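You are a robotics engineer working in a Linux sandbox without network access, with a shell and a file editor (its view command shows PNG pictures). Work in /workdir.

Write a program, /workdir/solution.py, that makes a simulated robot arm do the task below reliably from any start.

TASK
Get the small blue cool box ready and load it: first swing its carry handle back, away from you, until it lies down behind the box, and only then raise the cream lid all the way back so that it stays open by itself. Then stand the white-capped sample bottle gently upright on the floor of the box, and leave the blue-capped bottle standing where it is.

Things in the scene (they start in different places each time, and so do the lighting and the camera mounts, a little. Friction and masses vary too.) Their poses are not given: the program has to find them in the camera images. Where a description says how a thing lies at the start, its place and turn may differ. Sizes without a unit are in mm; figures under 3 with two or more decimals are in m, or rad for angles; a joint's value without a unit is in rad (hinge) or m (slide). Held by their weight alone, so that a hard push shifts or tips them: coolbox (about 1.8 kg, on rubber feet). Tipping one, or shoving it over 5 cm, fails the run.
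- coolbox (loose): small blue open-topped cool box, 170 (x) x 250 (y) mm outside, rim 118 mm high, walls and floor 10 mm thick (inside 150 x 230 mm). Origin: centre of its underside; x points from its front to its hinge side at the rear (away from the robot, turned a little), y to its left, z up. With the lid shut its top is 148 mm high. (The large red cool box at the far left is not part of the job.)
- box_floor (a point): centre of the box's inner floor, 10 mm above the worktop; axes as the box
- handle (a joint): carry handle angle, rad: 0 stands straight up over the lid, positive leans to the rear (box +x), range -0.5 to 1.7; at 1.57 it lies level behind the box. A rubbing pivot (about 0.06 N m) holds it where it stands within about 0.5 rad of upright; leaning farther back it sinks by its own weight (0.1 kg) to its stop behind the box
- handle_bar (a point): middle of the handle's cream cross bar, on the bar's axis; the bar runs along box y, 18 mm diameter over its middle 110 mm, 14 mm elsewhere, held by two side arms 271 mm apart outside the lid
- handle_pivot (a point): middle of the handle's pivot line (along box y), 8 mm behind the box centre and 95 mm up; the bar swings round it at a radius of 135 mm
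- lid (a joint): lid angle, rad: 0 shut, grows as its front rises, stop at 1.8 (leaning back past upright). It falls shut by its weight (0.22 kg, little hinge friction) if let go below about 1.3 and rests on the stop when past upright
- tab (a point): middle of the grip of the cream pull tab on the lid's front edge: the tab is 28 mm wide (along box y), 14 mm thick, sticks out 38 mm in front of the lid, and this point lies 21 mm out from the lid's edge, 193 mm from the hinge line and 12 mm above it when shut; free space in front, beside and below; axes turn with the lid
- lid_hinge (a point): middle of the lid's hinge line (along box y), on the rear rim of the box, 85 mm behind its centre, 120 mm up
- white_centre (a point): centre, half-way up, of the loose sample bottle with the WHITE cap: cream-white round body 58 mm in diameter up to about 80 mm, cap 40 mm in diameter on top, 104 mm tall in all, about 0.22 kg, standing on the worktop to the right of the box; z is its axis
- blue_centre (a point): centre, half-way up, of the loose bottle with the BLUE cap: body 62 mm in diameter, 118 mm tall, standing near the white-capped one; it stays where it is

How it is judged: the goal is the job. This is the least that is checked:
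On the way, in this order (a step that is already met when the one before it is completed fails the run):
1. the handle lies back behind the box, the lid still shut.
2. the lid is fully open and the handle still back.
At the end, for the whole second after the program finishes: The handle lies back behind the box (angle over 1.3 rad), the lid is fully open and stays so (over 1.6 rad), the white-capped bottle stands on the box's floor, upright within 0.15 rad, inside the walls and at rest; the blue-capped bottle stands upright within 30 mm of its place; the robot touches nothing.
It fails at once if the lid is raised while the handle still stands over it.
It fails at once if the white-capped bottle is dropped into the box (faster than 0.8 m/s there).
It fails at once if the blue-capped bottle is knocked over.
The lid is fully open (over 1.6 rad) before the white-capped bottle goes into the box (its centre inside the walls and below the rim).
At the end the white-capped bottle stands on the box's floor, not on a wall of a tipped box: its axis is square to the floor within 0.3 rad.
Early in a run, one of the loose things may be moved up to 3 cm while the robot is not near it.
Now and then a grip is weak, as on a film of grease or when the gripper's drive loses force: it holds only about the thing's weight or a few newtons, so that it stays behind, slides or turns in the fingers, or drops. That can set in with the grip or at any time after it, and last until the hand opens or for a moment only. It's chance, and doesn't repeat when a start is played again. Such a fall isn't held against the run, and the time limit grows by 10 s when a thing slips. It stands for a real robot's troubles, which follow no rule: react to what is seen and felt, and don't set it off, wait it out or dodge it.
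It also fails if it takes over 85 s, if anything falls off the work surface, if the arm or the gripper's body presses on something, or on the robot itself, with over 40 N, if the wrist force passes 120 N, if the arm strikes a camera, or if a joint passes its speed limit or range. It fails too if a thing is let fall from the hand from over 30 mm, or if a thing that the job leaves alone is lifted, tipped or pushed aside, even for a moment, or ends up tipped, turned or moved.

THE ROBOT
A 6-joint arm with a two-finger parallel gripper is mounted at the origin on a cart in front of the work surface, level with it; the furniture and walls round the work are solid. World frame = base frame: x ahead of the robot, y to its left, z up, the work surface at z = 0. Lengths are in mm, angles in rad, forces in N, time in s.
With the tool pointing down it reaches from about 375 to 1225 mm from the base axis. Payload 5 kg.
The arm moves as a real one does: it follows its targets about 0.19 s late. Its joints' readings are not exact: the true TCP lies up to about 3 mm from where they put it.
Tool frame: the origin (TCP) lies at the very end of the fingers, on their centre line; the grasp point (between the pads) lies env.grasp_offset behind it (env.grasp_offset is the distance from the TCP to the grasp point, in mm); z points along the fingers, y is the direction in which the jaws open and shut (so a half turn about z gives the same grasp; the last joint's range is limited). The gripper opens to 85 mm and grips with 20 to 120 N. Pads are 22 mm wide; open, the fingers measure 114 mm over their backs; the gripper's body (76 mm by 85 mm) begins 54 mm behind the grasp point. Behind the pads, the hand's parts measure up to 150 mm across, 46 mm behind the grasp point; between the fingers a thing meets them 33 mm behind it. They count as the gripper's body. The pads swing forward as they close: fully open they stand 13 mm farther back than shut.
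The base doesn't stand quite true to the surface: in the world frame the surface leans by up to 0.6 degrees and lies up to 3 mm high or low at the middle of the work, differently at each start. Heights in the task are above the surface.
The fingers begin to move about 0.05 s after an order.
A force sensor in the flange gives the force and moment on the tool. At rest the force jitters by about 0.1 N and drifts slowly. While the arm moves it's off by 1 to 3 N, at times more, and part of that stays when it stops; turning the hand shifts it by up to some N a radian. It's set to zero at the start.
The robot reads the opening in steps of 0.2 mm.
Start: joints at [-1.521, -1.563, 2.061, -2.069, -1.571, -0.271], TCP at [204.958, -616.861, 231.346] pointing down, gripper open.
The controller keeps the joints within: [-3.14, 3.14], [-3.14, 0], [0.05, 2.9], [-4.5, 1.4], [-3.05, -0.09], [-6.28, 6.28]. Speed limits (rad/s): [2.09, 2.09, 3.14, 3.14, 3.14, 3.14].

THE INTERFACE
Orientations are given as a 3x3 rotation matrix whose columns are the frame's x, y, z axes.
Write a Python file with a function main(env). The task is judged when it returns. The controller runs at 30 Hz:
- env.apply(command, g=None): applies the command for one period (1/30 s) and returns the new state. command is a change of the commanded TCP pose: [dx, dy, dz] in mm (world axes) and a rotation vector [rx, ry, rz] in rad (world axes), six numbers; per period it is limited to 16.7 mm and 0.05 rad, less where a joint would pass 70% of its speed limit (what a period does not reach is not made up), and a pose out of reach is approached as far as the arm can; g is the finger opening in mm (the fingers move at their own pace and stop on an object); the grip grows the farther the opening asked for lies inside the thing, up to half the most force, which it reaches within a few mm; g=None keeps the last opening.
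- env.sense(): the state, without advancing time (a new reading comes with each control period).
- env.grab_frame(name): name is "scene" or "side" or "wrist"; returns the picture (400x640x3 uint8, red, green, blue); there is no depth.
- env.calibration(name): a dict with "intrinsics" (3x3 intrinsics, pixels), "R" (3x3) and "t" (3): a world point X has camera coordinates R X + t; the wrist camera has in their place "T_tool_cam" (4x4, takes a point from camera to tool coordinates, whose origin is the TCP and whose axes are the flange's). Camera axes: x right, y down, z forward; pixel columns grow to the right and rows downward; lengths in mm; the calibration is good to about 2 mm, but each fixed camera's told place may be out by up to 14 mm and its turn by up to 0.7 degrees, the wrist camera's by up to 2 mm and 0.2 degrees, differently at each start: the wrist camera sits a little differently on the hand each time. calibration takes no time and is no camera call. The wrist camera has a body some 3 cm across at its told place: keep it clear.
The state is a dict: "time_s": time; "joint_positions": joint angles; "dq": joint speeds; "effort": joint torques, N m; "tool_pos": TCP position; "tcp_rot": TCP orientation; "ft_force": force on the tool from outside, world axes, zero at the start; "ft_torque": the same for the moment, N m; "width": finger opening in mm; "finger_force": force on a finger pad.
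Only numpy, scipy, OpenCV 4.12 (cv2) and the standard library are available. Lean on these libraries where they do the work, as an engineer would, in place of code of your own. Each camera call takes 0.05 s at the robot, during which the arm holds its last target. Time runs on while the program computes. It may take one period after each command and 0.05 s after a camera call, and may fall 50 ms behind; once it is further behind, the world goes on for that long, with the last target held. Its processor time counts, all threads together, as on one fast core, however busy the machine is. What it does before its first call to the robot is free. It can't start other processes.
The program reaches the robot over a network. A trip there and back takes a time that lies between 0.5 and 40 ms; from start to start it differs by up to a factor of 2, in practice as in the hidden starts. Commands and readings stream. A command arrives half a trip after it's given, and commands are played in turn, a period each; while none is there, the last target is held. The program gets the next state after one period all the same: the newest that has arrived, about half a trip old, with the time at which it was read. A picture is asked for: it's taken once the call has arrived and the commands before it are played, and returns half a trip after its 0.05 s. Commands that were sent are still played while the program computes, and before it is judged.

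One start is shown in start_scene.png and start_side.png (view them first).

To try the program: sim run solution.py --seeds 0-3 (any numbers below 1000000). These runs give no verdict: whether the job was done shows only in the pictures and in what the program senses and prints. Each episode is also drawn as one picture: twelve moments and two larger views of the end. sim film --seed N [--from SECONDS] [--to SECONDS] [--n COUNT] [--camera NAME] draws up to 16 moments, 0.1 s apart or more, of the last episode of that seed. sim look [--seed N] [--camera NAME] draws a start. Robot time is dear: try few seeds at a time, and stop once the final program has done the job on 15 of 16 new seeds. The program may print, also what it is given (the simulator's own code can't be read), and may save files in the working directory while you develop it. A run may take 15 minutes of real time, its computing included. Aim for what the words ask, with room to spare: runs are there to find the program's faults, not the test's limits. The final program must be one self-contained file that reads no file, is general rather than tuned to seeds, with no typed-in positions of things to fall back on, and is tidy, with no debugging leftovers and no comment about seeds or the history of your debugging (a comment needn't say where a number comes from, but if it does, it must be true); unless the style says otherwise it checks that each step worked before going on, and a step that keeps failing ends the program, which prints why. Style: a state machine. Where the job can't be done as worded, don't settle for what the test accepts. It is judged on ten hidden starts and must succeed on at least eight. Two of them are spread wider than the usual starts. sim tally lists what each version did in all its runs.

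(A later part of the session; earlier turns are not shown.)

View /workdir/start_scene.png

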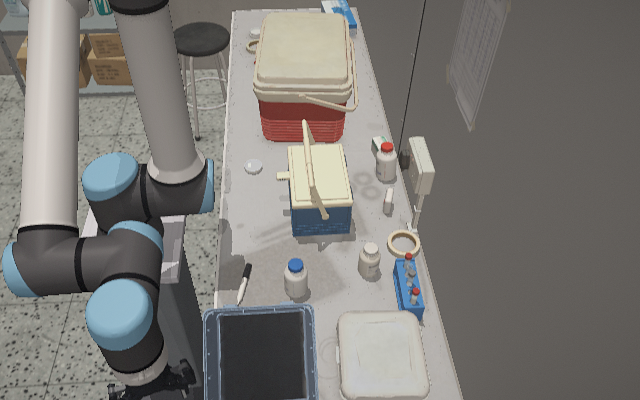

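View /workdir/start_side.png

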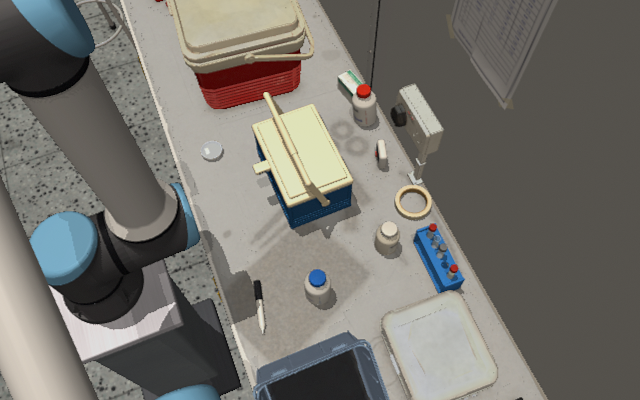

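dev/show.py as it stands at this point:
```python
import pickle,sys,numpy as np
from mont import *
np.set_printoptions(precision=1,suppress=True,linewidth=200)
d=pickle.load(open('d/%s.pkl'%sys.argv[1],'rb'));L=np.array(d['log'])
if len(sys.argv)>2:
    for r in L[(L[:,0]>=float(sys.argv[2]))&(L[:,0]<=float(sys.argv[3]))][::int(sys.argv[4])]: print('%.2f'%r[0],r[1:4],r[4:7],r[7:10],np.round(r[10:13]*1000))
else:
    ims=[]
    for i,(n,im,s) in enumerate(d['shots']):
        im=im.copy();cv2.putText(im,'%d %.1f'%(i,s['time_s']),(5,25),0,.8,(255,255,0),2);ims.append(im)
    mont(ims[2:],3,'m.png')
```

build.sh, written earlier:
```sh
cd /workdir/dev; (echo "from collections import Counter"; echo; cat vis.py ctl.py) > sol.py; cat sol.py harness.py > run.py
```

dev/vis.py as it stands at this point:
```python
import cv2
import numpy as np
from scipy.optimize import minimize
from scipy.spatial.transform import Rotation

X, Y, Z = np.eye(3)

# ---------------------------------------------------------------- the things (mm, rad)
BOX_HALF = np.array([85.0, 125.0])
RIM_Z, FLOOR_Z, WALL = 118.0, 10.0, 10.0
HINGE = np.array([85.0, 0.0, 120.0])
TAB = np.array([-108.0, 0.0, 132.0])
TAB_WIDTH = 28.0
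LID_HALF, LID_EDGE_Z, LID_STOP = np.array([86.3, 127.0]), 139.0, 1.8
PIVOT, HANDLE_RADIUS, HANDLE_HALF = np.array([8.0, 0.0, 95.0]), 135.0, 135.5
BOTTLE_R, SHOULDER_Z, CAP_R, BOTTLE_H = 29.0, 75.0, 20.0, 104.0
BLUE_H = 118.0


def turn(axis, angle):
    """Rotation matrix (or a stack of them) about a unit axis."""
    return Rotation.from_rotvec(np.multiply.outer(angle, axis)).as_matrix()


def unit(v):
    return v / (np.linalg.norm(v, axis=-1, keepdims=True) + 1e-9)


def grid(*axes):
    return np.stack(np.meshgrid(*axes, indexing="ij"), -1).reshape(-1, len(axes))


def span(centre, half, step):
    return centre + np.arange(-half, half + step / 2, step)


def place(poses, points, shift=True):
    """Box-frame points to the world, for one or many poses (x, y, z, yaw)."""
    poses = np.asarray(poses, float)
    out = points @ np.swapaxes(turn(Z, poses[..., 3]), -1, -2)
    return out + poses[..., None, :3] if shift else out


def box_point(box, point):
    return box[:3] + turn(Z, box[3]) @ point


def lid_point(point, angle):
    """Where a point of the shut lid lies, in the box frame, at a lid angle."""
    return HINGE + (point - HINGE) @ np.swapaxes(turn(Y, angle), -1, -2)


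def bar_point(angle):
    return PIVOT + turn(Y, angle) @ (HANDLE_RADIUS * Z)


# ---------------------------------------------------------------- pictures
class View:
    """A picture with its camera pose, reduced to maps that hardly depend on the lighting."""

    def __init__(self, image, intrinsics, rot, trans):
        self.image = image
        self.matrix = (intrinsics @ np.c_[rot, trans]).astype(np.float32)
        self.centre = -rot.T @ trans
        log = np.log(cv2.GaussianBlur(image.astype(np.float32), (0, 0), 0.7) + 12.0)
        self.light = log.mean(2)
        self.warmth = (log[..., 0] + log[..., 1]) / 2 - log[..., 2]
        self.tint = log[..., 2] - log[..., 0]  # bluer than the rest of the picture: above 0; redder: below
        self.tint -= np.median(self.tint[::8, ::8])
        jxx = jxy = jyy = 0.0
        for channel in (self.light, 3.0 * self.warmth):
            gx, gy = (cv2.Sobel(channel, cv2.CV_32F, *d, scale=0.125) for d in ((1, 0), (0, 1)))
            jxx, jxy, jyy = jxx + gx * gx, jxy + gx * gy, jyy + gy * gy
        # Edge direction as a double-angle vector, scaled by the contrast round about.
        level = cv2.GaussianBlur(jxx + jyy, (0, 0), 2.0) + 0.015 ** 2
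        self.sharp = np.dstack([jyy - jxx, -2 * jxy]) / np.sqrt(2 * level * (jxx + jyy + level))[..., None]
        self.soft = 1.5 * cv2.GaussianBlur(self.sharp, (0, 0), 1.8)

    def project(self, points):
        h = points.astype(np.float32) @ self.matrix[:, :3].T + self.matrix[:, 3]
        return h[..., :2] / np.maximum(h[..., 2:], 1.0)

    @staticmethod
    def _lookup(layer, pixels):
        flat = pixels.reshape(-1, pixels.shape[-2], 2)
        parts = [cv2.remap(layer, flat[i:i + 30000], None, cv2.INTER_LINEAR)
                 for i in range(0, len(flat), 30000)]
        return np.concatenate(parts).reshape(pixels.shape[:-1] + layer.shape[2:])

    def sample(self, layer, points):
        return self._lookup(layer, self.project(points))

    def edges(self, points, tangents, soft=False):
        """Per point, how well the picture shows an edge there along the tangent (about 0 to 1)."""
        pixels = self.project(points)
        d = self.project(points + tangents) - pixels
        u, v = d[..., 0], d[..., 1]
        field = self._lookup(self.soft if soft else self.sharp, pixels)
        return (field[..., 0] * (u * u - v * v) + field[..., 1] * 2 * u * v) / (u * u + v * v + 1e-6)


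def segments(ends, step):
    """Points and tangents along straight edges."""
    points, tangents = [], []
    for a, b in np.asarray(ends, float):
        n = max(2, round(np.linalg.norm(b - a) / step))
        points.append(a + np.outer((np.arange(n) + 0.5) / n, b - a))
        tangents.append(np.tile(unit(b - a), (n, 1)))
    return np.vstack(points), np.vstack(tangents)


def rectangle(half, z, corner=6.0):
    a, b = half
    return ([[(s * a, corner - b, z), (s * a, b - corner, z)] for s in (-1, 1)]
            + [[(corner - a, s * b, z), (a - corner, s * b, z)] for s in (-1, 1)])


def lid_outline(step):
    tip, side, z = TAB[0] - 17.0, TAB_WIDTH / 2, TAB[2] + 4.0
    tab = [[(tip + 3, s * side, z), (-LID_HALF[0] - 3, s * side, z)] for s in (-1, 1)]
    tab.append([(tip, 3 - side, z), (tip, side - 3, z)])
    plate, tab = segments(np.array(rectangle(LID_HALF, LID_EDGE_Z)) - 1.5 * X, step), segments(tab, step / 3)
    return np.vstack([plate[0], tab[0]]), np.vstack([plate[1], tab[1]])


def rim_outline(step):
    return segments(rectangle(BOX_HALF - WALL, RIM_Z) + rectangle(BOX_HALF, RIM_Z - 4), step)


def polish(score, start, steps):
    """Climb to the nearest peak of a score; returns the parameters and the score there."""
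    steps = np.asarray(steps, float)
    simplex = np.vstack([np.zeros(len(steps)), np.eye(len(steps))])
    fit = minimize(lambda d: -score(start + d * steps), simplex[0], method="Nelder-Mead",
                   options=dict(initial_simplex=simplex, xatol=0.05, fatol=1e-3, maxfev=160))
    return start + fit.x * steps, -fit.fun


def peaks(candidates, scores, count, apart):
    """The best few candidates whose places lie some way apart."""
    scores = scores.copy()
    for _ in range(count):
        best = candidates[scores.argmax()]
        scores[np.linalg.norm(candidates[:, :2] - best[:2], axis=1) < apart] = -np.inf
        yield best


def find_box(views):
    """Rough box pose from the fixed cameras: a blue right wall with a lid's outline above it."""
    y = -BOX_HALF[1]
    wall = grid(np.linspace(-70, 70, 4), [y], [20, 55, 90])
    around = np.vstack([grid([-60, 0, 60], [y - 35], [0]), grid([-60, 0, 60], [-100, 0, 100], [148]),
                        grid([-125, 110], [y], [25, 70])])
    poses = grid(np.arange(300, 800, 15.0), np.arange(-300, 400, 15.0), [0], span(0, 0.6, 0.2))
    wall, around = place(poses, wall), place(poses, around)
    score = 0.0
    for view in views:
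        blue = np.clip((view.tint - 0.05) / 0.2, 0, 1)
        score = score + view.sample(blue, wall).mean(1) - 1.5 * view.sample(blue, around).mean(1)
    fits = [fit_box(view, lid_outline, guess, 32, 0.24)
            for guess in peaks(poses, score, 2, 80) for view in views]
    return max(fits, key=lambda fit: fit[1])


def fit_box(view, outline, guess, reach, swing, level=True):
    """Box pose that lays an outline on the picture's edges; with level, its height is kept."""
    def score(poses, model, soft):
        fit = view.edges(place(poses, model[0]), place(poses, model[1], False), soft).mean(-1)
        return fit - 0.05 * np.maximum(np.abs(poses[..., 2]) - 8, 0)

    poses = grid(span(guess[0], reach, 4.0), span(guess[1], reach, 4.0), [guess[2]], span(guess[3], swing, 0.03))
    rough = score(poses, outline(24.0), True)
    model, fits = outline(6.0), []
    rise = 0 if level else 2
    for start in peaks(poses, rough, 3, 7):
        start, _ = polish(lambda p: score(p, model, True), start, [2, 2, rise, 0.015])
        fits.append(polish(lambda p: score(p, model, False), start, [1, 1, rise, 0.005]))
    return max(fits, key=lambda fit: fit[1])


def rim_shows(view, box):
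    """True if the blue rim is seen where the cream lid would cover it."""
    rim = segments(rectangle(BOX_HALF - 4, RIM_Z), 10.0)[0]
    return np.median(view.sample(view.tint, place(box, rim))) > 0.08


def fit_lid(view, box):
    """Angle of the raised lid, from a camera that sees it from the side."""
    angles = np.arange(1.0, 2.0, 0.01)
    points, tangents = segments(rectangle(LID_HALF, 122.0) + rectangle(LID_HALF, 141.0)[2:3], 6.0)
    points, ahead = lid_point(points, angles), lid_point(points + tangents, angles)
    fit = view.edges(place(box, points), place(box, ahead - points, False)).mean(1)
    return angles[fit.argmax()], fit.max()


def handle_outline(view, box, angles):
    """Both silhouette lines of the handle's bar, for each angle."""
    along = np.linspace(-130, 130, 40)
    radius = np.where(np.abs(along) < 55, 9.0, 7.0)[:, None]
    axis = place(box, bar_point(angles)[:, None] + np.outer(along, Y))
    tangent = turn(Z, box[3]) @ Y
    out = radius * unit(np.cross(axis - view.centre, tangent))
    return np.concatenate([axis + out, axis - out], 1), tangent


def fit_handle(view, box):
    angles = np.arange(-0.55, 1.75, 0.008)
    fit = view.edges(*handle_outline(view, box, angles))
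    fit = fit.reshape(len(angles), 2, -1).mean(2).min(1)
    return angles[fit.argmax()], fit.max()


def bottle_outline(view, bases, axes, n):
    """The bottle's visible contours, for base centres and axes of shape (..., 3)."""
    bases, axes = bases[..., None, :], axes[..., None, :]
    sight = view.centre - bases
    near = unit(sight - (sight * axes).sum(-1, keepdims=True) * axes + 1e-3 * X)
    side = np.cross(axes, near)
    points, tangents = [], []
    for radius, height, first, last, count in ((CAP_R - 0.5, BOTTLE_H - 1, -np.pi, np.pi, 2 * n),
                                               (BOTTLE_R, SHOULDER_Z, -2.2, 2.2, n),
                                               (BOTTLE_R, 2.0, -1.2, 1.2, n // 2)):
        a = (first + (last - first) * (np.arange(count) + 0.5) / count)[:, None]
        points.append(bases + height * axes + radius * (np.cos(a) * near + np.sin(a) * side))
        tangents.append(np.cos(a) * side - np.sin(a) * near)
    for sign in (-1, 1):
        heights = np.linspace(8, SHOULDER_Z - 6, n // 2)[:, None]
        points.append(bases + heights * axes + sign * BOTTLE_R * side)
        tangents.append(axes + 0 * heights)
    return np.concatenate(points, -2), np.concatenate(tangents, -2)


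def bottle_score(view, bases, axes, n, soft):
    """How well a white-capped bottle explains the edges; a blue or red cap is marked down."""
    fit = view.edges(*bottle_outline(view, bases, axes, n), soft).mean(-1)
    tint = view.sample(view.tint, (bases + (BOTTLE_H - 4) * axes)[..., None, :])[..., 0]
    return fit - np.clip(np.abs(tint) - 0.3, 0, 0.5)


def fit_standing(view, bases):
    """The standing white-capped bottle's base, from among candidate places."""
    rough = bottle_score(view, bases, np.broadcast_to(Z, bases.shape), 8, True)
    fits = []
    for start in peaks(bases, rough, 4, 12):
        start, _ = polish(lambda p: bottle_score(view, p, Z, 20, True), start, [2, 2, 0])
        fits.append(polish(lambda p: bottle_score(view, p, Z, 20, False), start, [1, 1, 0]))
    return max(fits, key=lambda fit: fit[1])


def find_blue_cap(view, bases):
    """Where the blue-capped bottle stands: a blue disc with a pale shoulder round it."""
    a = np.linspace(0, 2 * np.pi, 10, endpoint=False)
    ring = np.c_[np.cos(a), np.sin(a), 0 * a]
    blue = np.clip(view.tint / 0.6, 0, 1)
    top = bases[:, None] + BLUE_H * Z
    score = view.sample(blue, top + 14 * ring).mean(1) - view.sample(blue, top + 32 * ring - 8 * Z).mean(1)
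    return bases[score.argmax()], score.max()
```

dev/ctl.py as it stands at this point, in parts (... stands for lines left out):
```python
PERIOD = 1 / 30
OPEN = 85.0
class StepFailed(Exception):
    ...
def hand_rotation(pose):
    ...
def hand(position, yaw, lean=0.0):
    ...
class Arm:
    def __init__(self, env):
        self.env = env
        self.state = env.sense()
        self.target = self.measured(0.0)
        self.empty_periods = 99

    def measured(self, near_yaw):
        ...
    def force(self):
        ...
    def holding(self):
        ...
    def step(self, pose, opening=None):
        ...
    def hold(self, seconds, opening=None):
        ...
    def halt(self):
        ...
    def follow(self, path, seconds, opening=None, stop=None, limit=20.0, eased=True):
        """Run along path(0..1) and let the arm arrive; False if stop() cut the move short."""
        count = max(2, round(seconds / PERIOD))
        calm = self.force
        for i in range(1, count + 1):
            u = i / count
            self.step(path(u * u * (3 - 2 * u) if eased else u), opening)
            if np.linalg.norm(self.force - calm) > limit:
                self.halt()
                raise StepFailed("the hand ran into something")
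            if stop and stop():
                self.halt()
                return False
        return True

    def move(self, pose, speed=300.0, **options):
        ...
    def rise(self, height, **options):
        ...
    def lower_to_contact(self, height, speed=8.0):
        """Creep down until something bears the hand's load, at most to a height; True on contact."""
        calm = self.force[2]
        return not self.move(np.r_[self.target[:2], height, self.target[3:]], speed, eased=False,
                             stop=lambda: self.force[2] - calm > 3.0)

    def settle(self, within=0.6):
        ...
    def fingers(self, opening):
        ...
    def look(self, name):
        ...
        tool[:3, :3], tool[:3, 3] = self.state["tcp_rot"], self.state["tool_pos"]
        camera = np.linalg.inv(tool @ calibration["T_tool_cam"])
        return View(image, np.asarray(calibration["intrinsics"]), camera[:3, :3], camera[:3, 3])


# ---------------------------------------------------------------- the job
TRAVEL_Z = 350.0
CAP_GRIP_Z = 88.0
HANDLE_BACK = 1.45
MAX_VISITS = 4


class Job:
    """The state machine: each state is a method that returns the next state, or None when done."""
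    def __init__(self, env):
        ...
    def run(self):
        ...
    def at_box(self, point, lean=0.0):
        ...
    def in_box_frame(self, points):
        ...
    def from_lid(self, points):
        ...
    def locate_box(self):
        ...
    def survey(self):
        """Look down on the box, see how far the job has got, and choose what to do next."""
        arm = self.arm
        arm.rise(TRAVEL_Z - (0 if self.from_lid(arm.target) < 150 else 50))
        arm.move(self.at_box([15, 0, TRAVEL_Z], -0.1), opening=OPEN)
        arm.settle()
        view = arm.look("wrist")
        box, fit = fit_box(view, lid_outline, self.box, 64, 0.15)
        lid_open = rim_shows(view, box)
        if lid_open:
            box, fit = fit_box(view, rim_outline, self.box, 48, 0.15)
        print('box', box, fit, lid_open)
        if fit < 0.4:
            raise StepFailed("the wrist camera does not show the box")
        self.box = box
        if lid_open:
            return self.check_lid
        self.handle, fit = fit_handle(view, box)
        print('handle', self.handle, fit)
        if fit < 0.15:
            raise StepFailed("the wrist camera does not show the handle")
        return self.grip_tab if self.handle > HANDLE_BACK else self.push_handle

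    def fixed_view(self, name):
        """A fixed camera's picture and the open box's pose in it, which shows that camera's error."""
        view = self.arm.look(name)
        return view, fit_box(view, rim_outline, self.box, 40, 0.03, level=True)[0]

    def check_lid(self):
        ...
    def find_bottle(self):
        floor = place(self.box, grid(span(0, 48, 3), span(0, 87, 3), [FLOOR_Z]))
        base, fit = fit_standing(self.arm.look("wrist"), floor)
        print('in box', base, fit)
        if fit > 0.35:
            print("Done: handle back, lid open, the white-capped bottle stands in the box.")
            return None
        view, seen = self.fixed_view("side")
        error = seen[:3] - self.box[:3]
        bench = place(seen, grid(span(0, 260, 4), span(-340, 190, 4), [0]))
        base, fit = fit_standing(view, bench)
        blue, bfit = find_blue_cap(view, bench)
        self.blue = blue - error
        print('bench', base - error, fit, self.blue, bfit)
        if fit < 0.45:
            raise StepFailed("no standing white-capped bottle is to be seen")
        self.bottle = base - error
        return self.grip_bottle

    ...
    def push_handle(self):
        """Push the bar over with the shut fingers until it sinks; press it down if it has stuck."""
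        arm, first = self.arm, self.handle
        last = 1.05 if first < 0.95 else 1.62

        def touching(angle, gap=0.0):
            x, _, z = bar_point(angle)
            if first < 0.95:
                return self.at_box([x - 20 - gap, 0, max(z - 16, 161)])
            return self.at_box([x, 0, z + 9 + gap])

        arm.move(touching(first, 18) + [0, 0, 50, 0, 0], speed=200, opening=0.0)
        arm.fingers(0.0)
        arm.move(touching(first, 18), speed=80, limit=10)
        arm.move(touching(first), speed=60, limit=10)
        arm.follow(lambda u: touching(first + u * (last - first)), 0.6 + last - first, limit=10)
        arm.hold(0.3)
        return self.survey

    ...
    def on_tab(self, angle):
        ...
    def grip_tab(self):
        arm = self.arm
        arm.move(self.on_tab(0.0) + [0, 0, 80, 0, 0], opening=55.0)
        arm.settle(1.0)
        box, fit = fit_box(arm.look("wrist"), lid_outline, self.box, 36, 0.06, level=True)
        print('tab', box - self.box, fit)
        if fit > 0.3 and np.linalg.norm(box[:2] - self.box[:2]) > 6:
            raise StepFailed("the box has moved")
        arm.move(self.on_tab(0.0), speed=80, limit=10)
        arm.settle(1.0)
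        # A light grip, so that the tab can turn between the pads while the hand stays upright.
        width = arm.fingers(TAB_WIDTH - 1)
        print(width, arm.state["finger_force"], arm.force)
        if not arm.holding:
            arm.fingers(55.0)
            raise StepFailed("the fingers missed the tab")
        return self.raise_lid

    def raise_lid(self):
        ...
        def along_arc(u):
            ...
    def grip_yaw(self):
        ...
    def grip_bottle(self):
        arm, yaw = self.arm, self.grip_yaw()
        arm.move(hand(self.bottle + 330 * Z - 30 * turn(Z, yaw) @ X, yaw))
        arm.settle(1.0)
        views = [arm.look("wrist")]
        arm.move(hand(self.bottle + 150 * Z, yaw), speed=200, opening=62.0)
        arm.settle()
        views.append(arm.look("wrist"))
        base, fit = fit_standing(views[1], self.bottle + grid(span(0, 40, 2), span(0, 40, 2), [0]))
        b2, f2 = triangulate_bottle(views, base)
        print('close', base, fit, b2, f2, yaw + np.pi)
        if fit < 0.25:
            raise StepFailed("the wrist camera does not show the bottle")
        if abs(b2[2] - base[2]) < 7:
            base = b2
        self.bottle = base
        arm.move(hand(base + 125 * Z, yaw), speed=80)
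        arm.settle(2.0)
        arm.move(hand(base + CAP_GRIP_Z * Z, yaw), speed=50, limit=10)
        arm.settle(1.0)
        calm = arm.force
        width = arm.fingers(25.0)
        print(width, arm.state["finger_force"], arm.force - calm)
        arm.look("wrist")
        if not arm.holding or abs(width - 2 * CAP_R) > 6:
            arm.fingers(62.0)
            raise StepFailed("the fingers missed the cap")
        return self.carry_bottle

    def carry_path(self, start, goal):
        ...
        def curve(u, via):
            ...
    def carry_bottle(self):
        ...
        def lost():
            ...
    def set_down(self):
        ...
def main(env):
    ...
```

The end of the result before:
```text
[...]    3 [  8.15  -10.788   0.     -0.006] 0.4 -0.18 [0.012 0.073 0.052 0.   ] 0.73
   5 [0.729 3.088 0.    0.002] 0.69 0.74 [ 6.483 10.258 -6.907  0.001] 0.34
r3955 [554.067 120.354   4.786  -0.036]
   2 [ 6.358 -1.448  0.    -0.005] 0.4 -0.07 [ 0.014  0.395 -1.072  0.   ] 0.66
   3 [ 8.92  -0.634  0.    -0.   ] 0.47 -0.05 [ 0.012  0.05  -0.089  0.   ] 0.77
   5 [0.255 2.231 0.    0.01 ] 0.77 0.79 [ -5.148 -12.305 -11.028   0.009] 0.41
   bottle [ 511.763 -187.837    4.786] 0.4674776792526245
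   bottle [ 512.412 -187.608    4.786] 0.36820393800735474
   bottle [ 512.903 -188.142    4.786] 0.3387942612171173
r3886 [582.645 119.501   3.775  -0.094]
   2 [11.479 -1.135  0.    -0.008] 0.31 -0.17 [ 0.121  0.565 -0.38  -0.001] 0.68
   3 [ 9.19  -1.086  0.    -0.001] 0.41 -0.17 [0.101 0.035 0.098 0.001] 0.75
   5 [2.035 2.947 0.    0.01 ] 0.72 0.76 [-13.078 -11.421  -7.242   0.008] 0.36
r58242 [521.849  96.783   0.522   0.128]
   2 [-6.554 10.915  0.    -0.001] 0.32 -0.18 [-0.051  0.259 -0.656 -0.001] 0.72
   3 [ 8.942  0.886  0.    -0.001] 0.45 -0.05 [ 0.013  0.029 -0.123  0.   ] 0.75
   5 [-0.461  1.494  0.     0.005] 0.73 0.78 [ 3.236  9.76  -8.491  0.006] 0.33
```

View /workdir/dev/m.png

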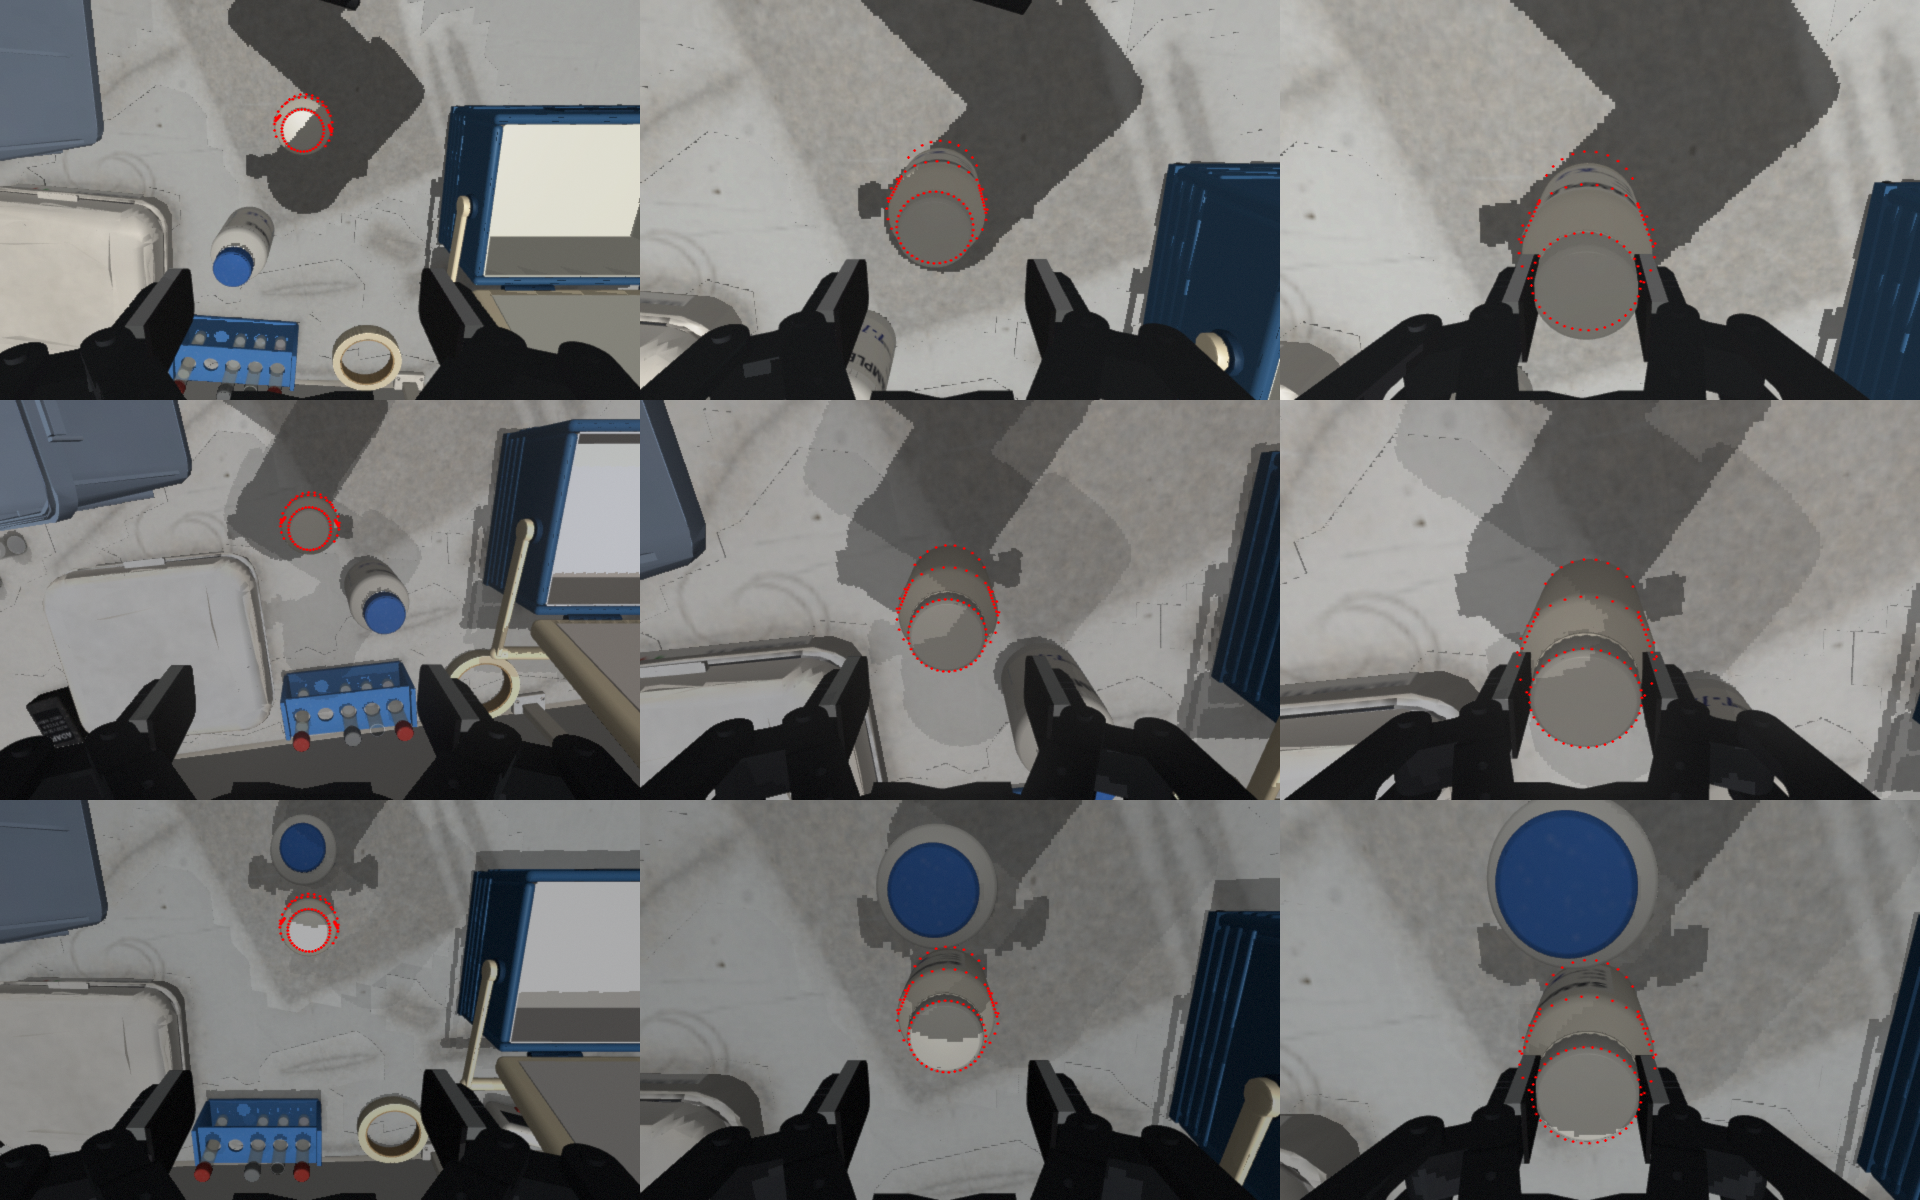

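```bash
cd /workdir/dev; python3 - <<'E'
s=open('vis.py').read()
s=s.replace("rectangle(BOX_HALF - 4, RIM_Z), 10.0)[0]","rectangle(BOX_HALF - WALL / 2, RIM_Z), 10.0)[0]").replace("rim))) > 0.08","rim))) > 0.15")
open('vis.py','w').write(s)
c=open('ctl.py').read()
def rep(a,b):
    global c
    assert c.count(a)==1,(a,c.count(a)); c=c.replace(a,b)
rep("        calm = self.force\n        for i","        limit += np.linalg.norm(self.force - self.free_force)\n        for i")
rep("np.linalg.norm(self.force - calm) > limit","np.linalg.norm(self.force - self.free_force) > limit")
rep("        self.empty_periods = 99\n","        self.empty_periods = 99\n        self.free_force = self.force\n")
rep('''        box, fit = fit_box(view, lid_outline, self.box, 64, 0.15)
        lid_open = rim_shows(view, box)
        if lid_open:
            box, fit = fit_box(view, rim_outline, self.box, 48, 0.15)
''','''        arm.free_force = arm.force
        box, fit = fit_box(view, rim_outline, self.box, 48, 0.09)
        lid_open = fit > 0.45 and rim_shows(view, box)
        if not lid_open:
            box, fit = fit_box(view, lid_outline, self.box, 64, 0.15, level=False)
''')
rep("        if fit < 0.4:\n            raise StepFailed(\"the wrist camera does not show the box\")","        if fit < 0.45:\n            raise StepFailed(\"the wrist camera does not show the box\")")
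rep("if fit < 0.15:","if fit < 0.2:")
rep("40, 0.03, level=True)","40, 0.03)")
a=c.index("        arm.move(self.on_tab(0.0) + [0, 0, 80");b=c.index("        arm.settle(1.0)\n        # A light")
c=c[:a]+'''        arm.move(self.on_tab(0.0) + [0, 0, 70, 0, 0], opening=55.0)
        arm.move(self.on_tab(0.0) + [0, 0, 32, 0, 0], speed=100)
        arm.settle(2.0)
        arm.move(self.on_tab(0.0), speed=30, limit=8, eased=False)
'''+c[b:]
a=c.index("        arm.move(hand(self.bottle + 330");b=c.index("        arm.settle(1.0)\n        calm = arm.force\n        width")
c=c[:a]+'''        above = self.bottle - 35 * turn(Z, yaw) @ X
        arm.move(hand(above + 330 * Z, yaw))
        arm.move(hand(above + 250 * Z, yaw), opening=62.0)
        arm.settle()
        base, fit = fit_standing(arm.look("wrist"), self.bottle + grid(span(0, 40, 2), span(0, 40, 2), [0]))
        print('close', base, fit, yaw + np.pi)
        if fit < 0.25:
            raise StepFailed("the wrist camera does not show the bottle")
        self.bottle = base
        arm.move(hand(base + 150 * Z, yaw), speed=150)
        arm.move(hand(base + 115 * Z, yaw), speed=80)
        arm.settle(1.5)
        arm.move(hand(base + CAP_GRIP_Z * Z, yaw), speed=30, limit=8, eased=False)
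'''+c[b:]
rep("CAP_GRIP_Z = 88.0","CAP_GRIP_Z = 86.0")
rep("abs(width - 2 * CAP_R) > 6","abs(width - 2 * CAP_R) > 8")
rep("arm.move(touching(first, 18), speed=80, limit=10)","arm.move(touching(first, 18), speed=60, limit=10)")
open('ctl.py','w').write(c)
E
sh build.sh; cd /workdir; sim run dev/run.py --seeds 9-16 | grep -v -E " s  (survey|check_lid|locate_box|find_bottle)$"
```

```text
seed 9: ran (35.35 s, 1.2 s of it while the program computed)
  peaks (forces smoothed over 0.04 s; joint_speed as a share of its limit): {'wrist_N': 10.67, 'joint_speed': 0.62}
  printed:
    r48851
    box [560.   124.4   -1.12   0.12] 0.7242869734764099 False
    handle 0.15400000000000058 0.77483493
      3.9 s  push_handle
    box [559.65 123.97  -0.8    0.13] 0.7771407961845398 False
    handle 1.722000000000002 0.7737509
      9.3 s  grip_tab
    27.52 23.874016106128693 [-6.65 -4.4   6.56]
     12.5 s  raise_lid
    27.52 26.012513637542725 [-2.55 -8.33  6.69]
    box [559.74 125.99  -0.8    0.13] 0.7676675915718079 True
    lid 1.7600000000000007 0.52069926
    in box [519.56  48.7    9.2 ] 0.15122243762016296
    bench [ 548.08 -141.36   -0.8 ] 0.5850901007652283 [ 451.39 -236.07   -0.8 ] 1.0
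     18.9 s  grip_bottle
    close [ 546.86 -144.27   -0.8 ] 0.4210863709449768 0.13170713848749527
    37.195 60.016592139727436 [-2.22 -1.06 10.22]
     24.1 s  carry_bottle
     28.1 s  set_down
    True 36.98 61.61598647770006 [-1.28  0.36  5.67] 96.10936578414416
    box [559.99 126.1   -0.8    0.13] 0.7556478381156921 True
    lid 1.7600000000000007 0.5278471
    in box [553.49 127.65   9.2 ] 0.4368304908275604
    Done: handle back, lid open, the white-capped bottle stands in the box.
seed 10: stopped at 32.05 s: the force at the wrist passed 120 N (32.05 s, 1.51 s of it while the program computed)
  peaks (forces smoothed over 0.04 s; joint_speed as a share of its limit): {'wrist_N': 120.46, 'joint_speed': 0.67}
  printed:
    r55556
    box [528.31  88.17   0.64  -0.13] 0.7422703504562378 False
    handle 0.010000000000000453 0.64129835
      3.8 s  push_handle
    box [527.75  87.93   1.24  -0.13] 0.7732298374176025 False
    handle 1.722000000000002 0.7257091
      9.4 s  grip_tab
    27.52 24.512922763824463 [-2.17  4.87  8.07]
     12.6 s  raise_lid
    27.52 27.17280238866806 [-0.36 -4.49  4.09]
    box [527.77  88.41   1.24  -0.12] 0.7421663999557495 True
    lid 1.7800000000000007 0.57735765
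    in box [470.01  23.6   11.24] 0.18381303548812866
    bench [ 506.09 -310.15    1.24] 0.6632052659988403 [ 655.98 -228.75    1.24] 0.98223436
     18.9 s  grip_bottle
    close [ 507.49 -306.73    1.24] 0.4012785255908966 -0.11566840176704707
             failed: the hand ran into something
    box [528.14  88.42   1.24  -0.12] 0.7788100838661194 True
    lid 1.7800000000000007 0.5781357
    in box [562.83 116.04  11.24] 0.18614107370376587
    bench [ 506.44 -310.21    1.24] 0.6635968685150146 [ 656.37 -228.73    1.24] 0.98215115
     27.9 s  grip_bottle
    close [ 505.88 -308.05    1.24] 0.432672917842865 -0.11527854076596489
seed 11: ran (36.56 s, 1.04 s of it while the program computed)
  peaks (forces smoothed over 0.04 s; joint_speed as a share of its limit): {'wrist_N': 10.96, 'joint_speed': 0.66}
  printed:
    r12850
    box [595.9   73.71  -4.05  -0.18] 0.7650248408317566 False
    handle -0.2539999999999998 0.5389975
      3.9 s  push_handle
    box [595.37  73.6   -3.48  -0.18] 0.8145868182182312 False
    handle 1.706000000000002 0.7652825
      9.8 s  grip_tab
    27.52 23.89663875102997 [-5.7  -2.05  7.92]
     13.0 s  raise_lid
    27.52 26.80063158273697 [-3.54 -2.29  4.81]
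    box [597.13  76.18  -3.48  -0.17] 0.7395804524421692 True
    lid 1.7900000000000007 0.5991823
    in box [536.44  14.07   6.52] 0.1866552084684372
    bench [ 571.68 -270.98   -3.48] 0.7044180035591125 [ 661.9  -208.87   -3.48] 0.9753302
     19.3 s  grip_bottle
    close [ 570.48 -269.33   -3.48] 0.40584948658943176 -0.1679708751986526
    36.98 58.524857035426976 [-2.78 -0.21  9.98]
     24.9 s  carry_bottle
     29.2 s  set_down
    True 36.98 59.49404685816262 [-1.13 -0.2   5.35] 96.00210290604362
    box [597.74  75.94  -3.48  -0.17] 0.7252551317214966 True
    lid 1.7900000000000007 0.60240996
    in box [591.64  81.03   6.52] 0.49550384283065796
    Done: handle back, lid open, the white-capped bottle stands in the box.
seed 12: ran (36.96 s, 1.09 s of it while the program computed)
  peaks (forces smoothed over 0.04 s; joint_speed as a share of its limit): {'wrist_N': 10.97, 'joint_speed': 0.66}
  printed:
    r25046
    box [529.62 163.53   1.29  -0.12] 0.7728577256202698 False
    handle -0.11799999999999966 0.51823103
      4.0 s  push_handle
    box [529.82 163.22   1.63  -0.12] 0.7937936782836914 False
    handle 1.706000000000002 0.7168018
      9.7 s  grip_tab
    27.52 22.871323227882385 [-2.31  1.94  4.32]
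     12.9 s  raise_lid
    27.52 25.59887319803238 [-0.86 -6.95  6.59]
    box [529.72 163.79   1.63  -0.11] 0.7406218647956848 True
    lid 1.7700000000000007 0.48260242
    in box [475.01 119.94  11.63] 0.18010365962982178
    bench [ 696.25 -145.13    1.63] 0.6656574010848999 [ 447.61 -239.52    1.63] 0.9999977
     19.2 s  grip_bottle
    close [ 694.14 -149.97    1.63] 0.4562535583972931 -0.11452095451222855
    36.765 56.920954810775584 [-0.37  0.18  6.64]
     24.8 s  carry_bottle
     29.4 s  set_down
    True 36.765 57.03955927140132 [-0.01 -0.52  4.82] 94.09612383311892
    box [529.53 163.79   1.63  -0.11] 0.7293171286582947 True
    lid 1.7700000000000007 0.48429203
    in box [524.32 165.38  11.63] 0.45224663615226746
    Done: handle back, lid open, the white-capped bottle stands in the box.
seed 13: ran (36.63 s, 1.23 s of it while the program computed)
  peaks (forces smoothed over 0.04 s; joint_speed as a share of its limit): {'wrist_N': 10.7, 'joint_speed': 0.64}
  printed:
    r23828
    box [589.15 147.59   0.88  -0.08] 0.725806713104248 False
    handle -0.2939999999999998 0.61933035
      4.1 s  push_handle
    box [588.68 147.2    1.24  -0.08] 0.7703083157539368 False
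    handle 1.722000000000002 0.74769557
      9.9 s  grip_tab
    27.52 23.869336545467377 [-0.2 -1.6  7.2]
     13.1 s  raise_lid
    27.52 25.855927169322968 [ 2.4  -5.    8.56]
    box [590.08 151.13   1.24  -0.08] 0.7857194542884827 True
    lid 1.8000000000000007 0.48468718
    in box [534.41  83.69  11.24] 0.16673295199871063
    bench [ 425.12 -154.14    1.24] 0.697654128074646 [ 601.42 -269.46    1.24] 0.9729668
     19.5 s  grip_bottle
    close [ 426.05 -155.14    1.24] 0.42123526334762573 -0.07742043165625834
    36.765 58.813368201081175 [-0.32  1.7   8.99]
     25.1 s  carry_bottle
     29.4 s  set_down
    True 36.55 60.595067464673775 [-0.19 -0.45  5.89] 97.03375701914933
    box [590.64 151.06   1.24  -0.08] 0.771729588508606 True
    lid 1.8000000000000007 0.4857245
    in box [585.18 153.68  11.24] 0.4382111430168152
    Done: handle back, lid open, the white-capped bottle stands in the box.
seed 14: ran (35.77 s, 1.2 s of it while the program computed)
  peaks (forces smoothed over 0.04 s; joint_speed as a share of its limit): {'wrist_N': 13.42, 'joint_speed': 0.61}
  printed:
    r89958
    box [540.06 159.37  -0.81   0.16] 0.7515774369239807 False
    handle 0.09000000000000052 0.6638674
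      4.0 s  push_handle
    box [539.68 159.14  -0.52   0.16] 0.7979998588562012 False
    handle 1.706000000000002 0.792875
      9.4 s  grip_tab
    27.52 23.488005995750427 [-3.35 -2.    5.89]
     12.6 s  raise_lid
    27.52 26.3840451836586 [ 0.19 -6.68  5.13]
    box [539.47 159.98  -0.52   0.16] 0.7736502289772034 True
    lid 1.7500000000000007 0.44866204
    in box [531.85  96.7    9.48] 0.21365070343017578
    bench [658.05 -94.78  -0.52] 0.6670629978179932 [ 460.87 -199.58   -0.52] 1.0
     19.0 s  grip_bottle
    close [ 656.08 -100.86   -0.52] 0.4657299816608429 0.15961911355472536
    37.195 58.87732004164718 [-1.53  0.81  7.68]
     24.3 s  carry_bottle
     28.4 s  set_down
    True 37.195 60.2784023975255 [-1.62  0.89  7.96] 95.25255333751996
    box [539.65 160.13  -0.52   0.16] 0.7630277872085571 True
    lid 1.7600000000000007 0.44952038
    in box [533.9  161.14   9.48] 0.4859697222709656
    Done: handle back, lid open, the white-capped bottle stands in the box.
seed 15: ran (36.1 s, 1.18 s of it while the program computed)
  peaks (forces smoothed over 0.04 s; joint_speed as a share of its limit): {'wrist_N': 10.57, 'joint_speed': 0.64}
  printed:
    r88406
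    box [592.27 188.23   1.14  -0.17] 0.6949150562286377 False
    handle 0.04200000000000048 0.72383916
      4.1 s  push_handle
    box [592.06 187.97   0.77  -0.17] 0.7646642923355103 False
    handle 1.706000000000002 0.65742785
      9.7 s  grip_tab
    27.52 23.2962504029274 [-3.12 -0.29  7.46]
     12.8 s  raise_lid
    27.52 25.415191054344177 [-1.68 -8.76  5.17]
    box [592.28 189.01   0.77  -0.16] 0.7533451318740845 True
    lid 1.7900000000000007 0.5613644
    in box [538.19 164.18  10.77] 0.18138588964939117
    bench [ 544.66 -176.58    0.77] 0.6217644810676575 [ 632.25 -205.95    0.77] 0.9897063
     19.2 s  grip_bottle
    close [ 547.8  -180.67    0.77] 0.4143202602863312 -0.159351085975997
    36.55 59.05970317107858 [-1.64  1.7   9.67]
     24.8 s  carry_bottle
     29.3 s  set_down
    True 36.55 60.43627544073388 [-0.25 -0.02  4.37] 99.9420898144982
    box [592.94 188.89   0.77  -0.16] 0.7512601613998413 True
    lid 1.8000000000000007 0.56264085
    in box [586.87 191.09  10.77] 0.45600420236587524
    Done: handle back, lid open, the white-capped bottle stands in the box.
seed 16: ran (36.88 s, 1.13 s of it while the program computed)
  peaks (forces smoothed over 0.04 s; joint_speed as a share of its limit): {'wrist_N': 10.29, 'joint_speed': 0.65}
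  printed:
    r93082
    box [508.35 185.13   2.54  -0.05] 0.7250131964683533 False
    handle 0.08200000000000052 0.6926378
      4.0 s  push_handle
    box [507.85 185.07   3.03  -0.05] 0.7835369110107422 False
    handle 1.714000000000002 0.7179772
      9.4 s  grip_tab
    27.52 23.423631191253662 [-7.8  -1.89  7.87]
     12.6 s  raise_lid
    27.52 25.629076659679413 [-3.98 -3.82  4.71]
    box [507.75 185.95   3.03  -0.04] 0.7639584541320801 True
    lid 1.7900000000000007 0.49879673
    in box [468.35 246.78  13.03] 0.18424396216869354
    bench [ 552.81 -247.57    3.03] 0.6734769344329834 [ 455.08 -193.75    3.03] 1.0
     18.9 s  grip_bottle
    close [ 552.47 -250.1     3.03] 0.4279361367225647 -0.04315696215830167
    36.55 57.39231904037297 [-2.06  1.45  8.48]
     24.7 s  carry_bottle
     29.6 s  set_down
    True 36.55 58.617995484382845 [-0.27 -1.49  6.57] 95.0500248479036
    box [508.39 185.91   3.03  -0.04] 0.7552613615989685 True
    lid 1.7900000000000007 0.4988139
    in box [501.11 187.44  13.03] 0.49144232273101807
    Done: handle back, lid open, the white-capped bottle stands in the box.
seed 9 drawn, picture: /workdir/pics/film_23_9.png
seed 10 drawn, picture: /workdir/pics/film_23_10.png
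seed 11 drawn, picture: /workdir/pics/film_23_11.png
seed 12 drawn, picture: /workdir/pics/film_23_12.png
seed 13 drawn, picture: /workdir/pics/film_23_13.png
seed 14 drawn, picture: /workdir/pics/film_23_14.png
seed 15 drawn, picture: /workdir/pics/film_23_15.png
seed 16 drawn, picture: /workdir/pics/film_23_16.png
8 run
```

```bash
cd /workdir; sim film --seed 10 --from 22 --to 24.5 --n 6 --camera scene; ls dev/d | grep 55556; cd dev; python3 show.py r55556 21.5 24.6 2; python3 show.py r55556
```

View /workdir/pics/film_23_10.png

```text
picture: /workdir/pics/part_0_10.png
r55556.pkl
21.61 [ 540.9 -314.2  251.3] [ 1.8  0.6 -0.1] [61.9  0.  -1. ] [ -7.  28. -33.]
21.68 [ 540.8 -314.2  251.2] [1.9 0.7 0.3] [61.9  0.  -1. ] [ -2.  28. -32.]
21.74 [ 540.6 -314.2  250.4] [2.6 0.5 0.2] [61.9  0.  -1. ] [ -6.  12. -24.]
21.81 [ 539.7 -314.1  247.6] [2.4 0.7 0.2] [61.9  0.  -1. ] [-27. -13. -21.]
21.88 [ 537.9 -313.7  242. ] [2.1 0.2 1.4] [61.9  0.  -1. ] [-20. -22. -18.]
21.94 [ 535.2 -313.2  233.7] [2.5 0.1 0.9] [61.9  0.  -1. ] [-13.   6. -24.]
22.01 [ 531.8 -312.5  223.1] [ 2.6 -0.2  0.1] [61.9  0.  -1. ] [-12.  11. -45.]
22.07 [ 527.8 -311.6  210.9] [ 1.5 -0.3 -0.1] [61.9  0.  -1. ] [ 23.  35. -45.]
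22.14 [ 523.5 -310.7  198. ] [ 2.4 -0.3  0.2] [61.9  0.  -1. ] [ -6.  39. -29.]
22.21 [ 519.3 -309.7  185.3] [ 2.1  0.9 -0.4] [61.9  0.  -1. ] [ -3.  41. -13.]
22.27 [ 515.4 -308.7  174. ] [ 2.5  0.9 -0.1] [61.9  0.  -1. ] [-16.  70. -26.]
22.34 [ 512.2 -307.9  164.9] [2.2 0.6 0.4] [61.9  0.  -1. ] [ 21.  80. -35.]
22.41 [ 510.1 -307.3  158.6] [ 1.6  0.6 -0.2] [61.9  0.  -1. ] [ 23.  74. -43.]
22.48 [ 509.  -307.2  153.7] [1.5 0.5 0.5] [61.9  0.  -1. ] [ -1.  48. -25.]
22.54 [ 508.4 -307.   148.4] [ 2.4  0.2 -0.3] [61.9  0.  -1. ] [  6.  56. -25.]
22.61 [ 508.1 -307.   142.2] [1.1 0.4 0.2] [61.9  0.  -1. ] [  5.  23. -21.]
22.68 [ 507.8 -306.9  135.4] [ 2.5  0.7 -0.4] [61.9  0.  -1. ] [-20.  65. -29.]
22.74 [ 507.7 -306.8  128.9] [2.9 0.2 0.1] [61.9  0.  -1. ] [ -7.  39. -28.]
22.81 [ 507.5 -306.7  123.7] [ 1.6  1.  -0.4] [61.9  0.  -1. ] [-12.  29. -19.]
22.88 [ 507.4 -306.7  120.3] [1.5 0.9 1.4] [61.9  0.6 -1. ] [112.  16. -21.]
22.94 [ 507.6 -306.8  118.7] [-0.9  7.9 15.1] [61.9  5.8 -1. ] [1198.  709. -135.]
23.01 [ 507.9 -307.   118.1] [-4.2 13.6 25.6] [61.9 10.1 -1. ] [2286. 1850. -338.]
23.07 [ 508.  -307.1  117.9] [-7.1 16.5 31.9] [61.9 12.4 -1. ] [2859. 2733. -501.]
23.14 [ 508.  -307.1  117.8] [-8.5 17.9 34.2] [61.9 13.5 -1. ] [3120. 3048. -561.]
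23.21 [ 508.1 -307.2  117.7] [-9.4 18.7 35.5] [61.9 14.  -1. ] [3222. 3274. -599.]
23.27 [ 508.1 -307.2  117.7] [-9.3 18.8 36. ] [61.9 14.2 -1. ] [3281. 3321. -600.]
23.34 [ 508.1 -307.2  117.7] [-9.4 18.6 36.2] [61.9 14.3 -1. ] [3327. 3376. -615.]
23.41 [ 508.1 -307.2  117.7] [-9.8 18.9 36.7] [61.9 14.4 -1. ] [3326. 3395. -616.]
23.48 [ 508.1 -307.2  117.7] [-9.9 19.  36.8] [61.9 14.4 -1. ] [3361. 3418. -621.]
23.54 [ 508.1 -307.2  117.7] [-9.8 18.9 36.6] [61.9 14.5 -1. ] [3356. 3423. -631.]
23.61 [ 508.1 -307.2  117.7] [-9.7 19.1 36.6] [61.9 14.5 -1. ] [3345. 3442. -619.]
23.68 [ 508.1 -307.2  117.7] [-9.7 18.8 36.7] [61.9 14.5 -1. ] [3358. 3418. -627.]
23.74 [ 508.1 -307.2  117.7] [-9.8 19.  36.6] [61.9 14.5 -1. ] [3348. 3436. -633.]
23.81 [ 508.1 -307.2  117.7] [-9.9 18.8 36.7] [61.9 14.5 -1. ] [3358. 3443. -631.]
23.88 [ 508.1 -307.2  117.6] [-9.7 19.3 37.8] [61.9 14.8 -1. ] [3372. 3486. -639.]
23.94 [ 508.1 -307.2  117.5] [-9.4 20.2 39.6] [61.9 15.4 -1. ] [3440. 3390. -618.]
24.01 [ 508.1 -307.2  117.4] [-9.9 21.  43.2] [61.9 16.6 -1. ] [3613. 3447. -634.]
24.07 [ 508.1 -307.2  117.3] [-10.2  22.   46.6] [61.9 17.8 -1. ] [3803. 3493. -667.]
24.14 [ 508.1 -307.2  117.1] [-9.6 23.7 49.4] [61.9 19.  -1. ] [4091. 3436. -651.]
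24.21 [ 508.2 -307.3  116.7] [-14.6  30.1  63.7] [61.9 24.3 -1. ] [5097. 4930. -929.]
24.27 [ 508.4 -307.4  116.3] [-12.2  31.7  63.7] [61.9 25.4 -1. ] [5670. 4416. -875.]
24.34 [ 508.3 -307.2  117.1] [ 2.  18.1 25.2] [61.9 13.  -1. ] [3794.   30.  -81.]
24.41 [ 507.7 -306.4  120.2] [ 1.6  0.9 -2.5] [61.9  0.1 -1. ] [ 59. 104.  -6.]
24.48 [ 507.2 -306.4  129.7] [ 1.9  0.9 -2.8] [61.9  0.  -1. ] [-11.  70. -24.]
24.54 [ 507.5 -306.8  146.1] [ 1.6  0.6 -2.2] [61.9  0.  -1. ] [-20.  48. -17.]
```

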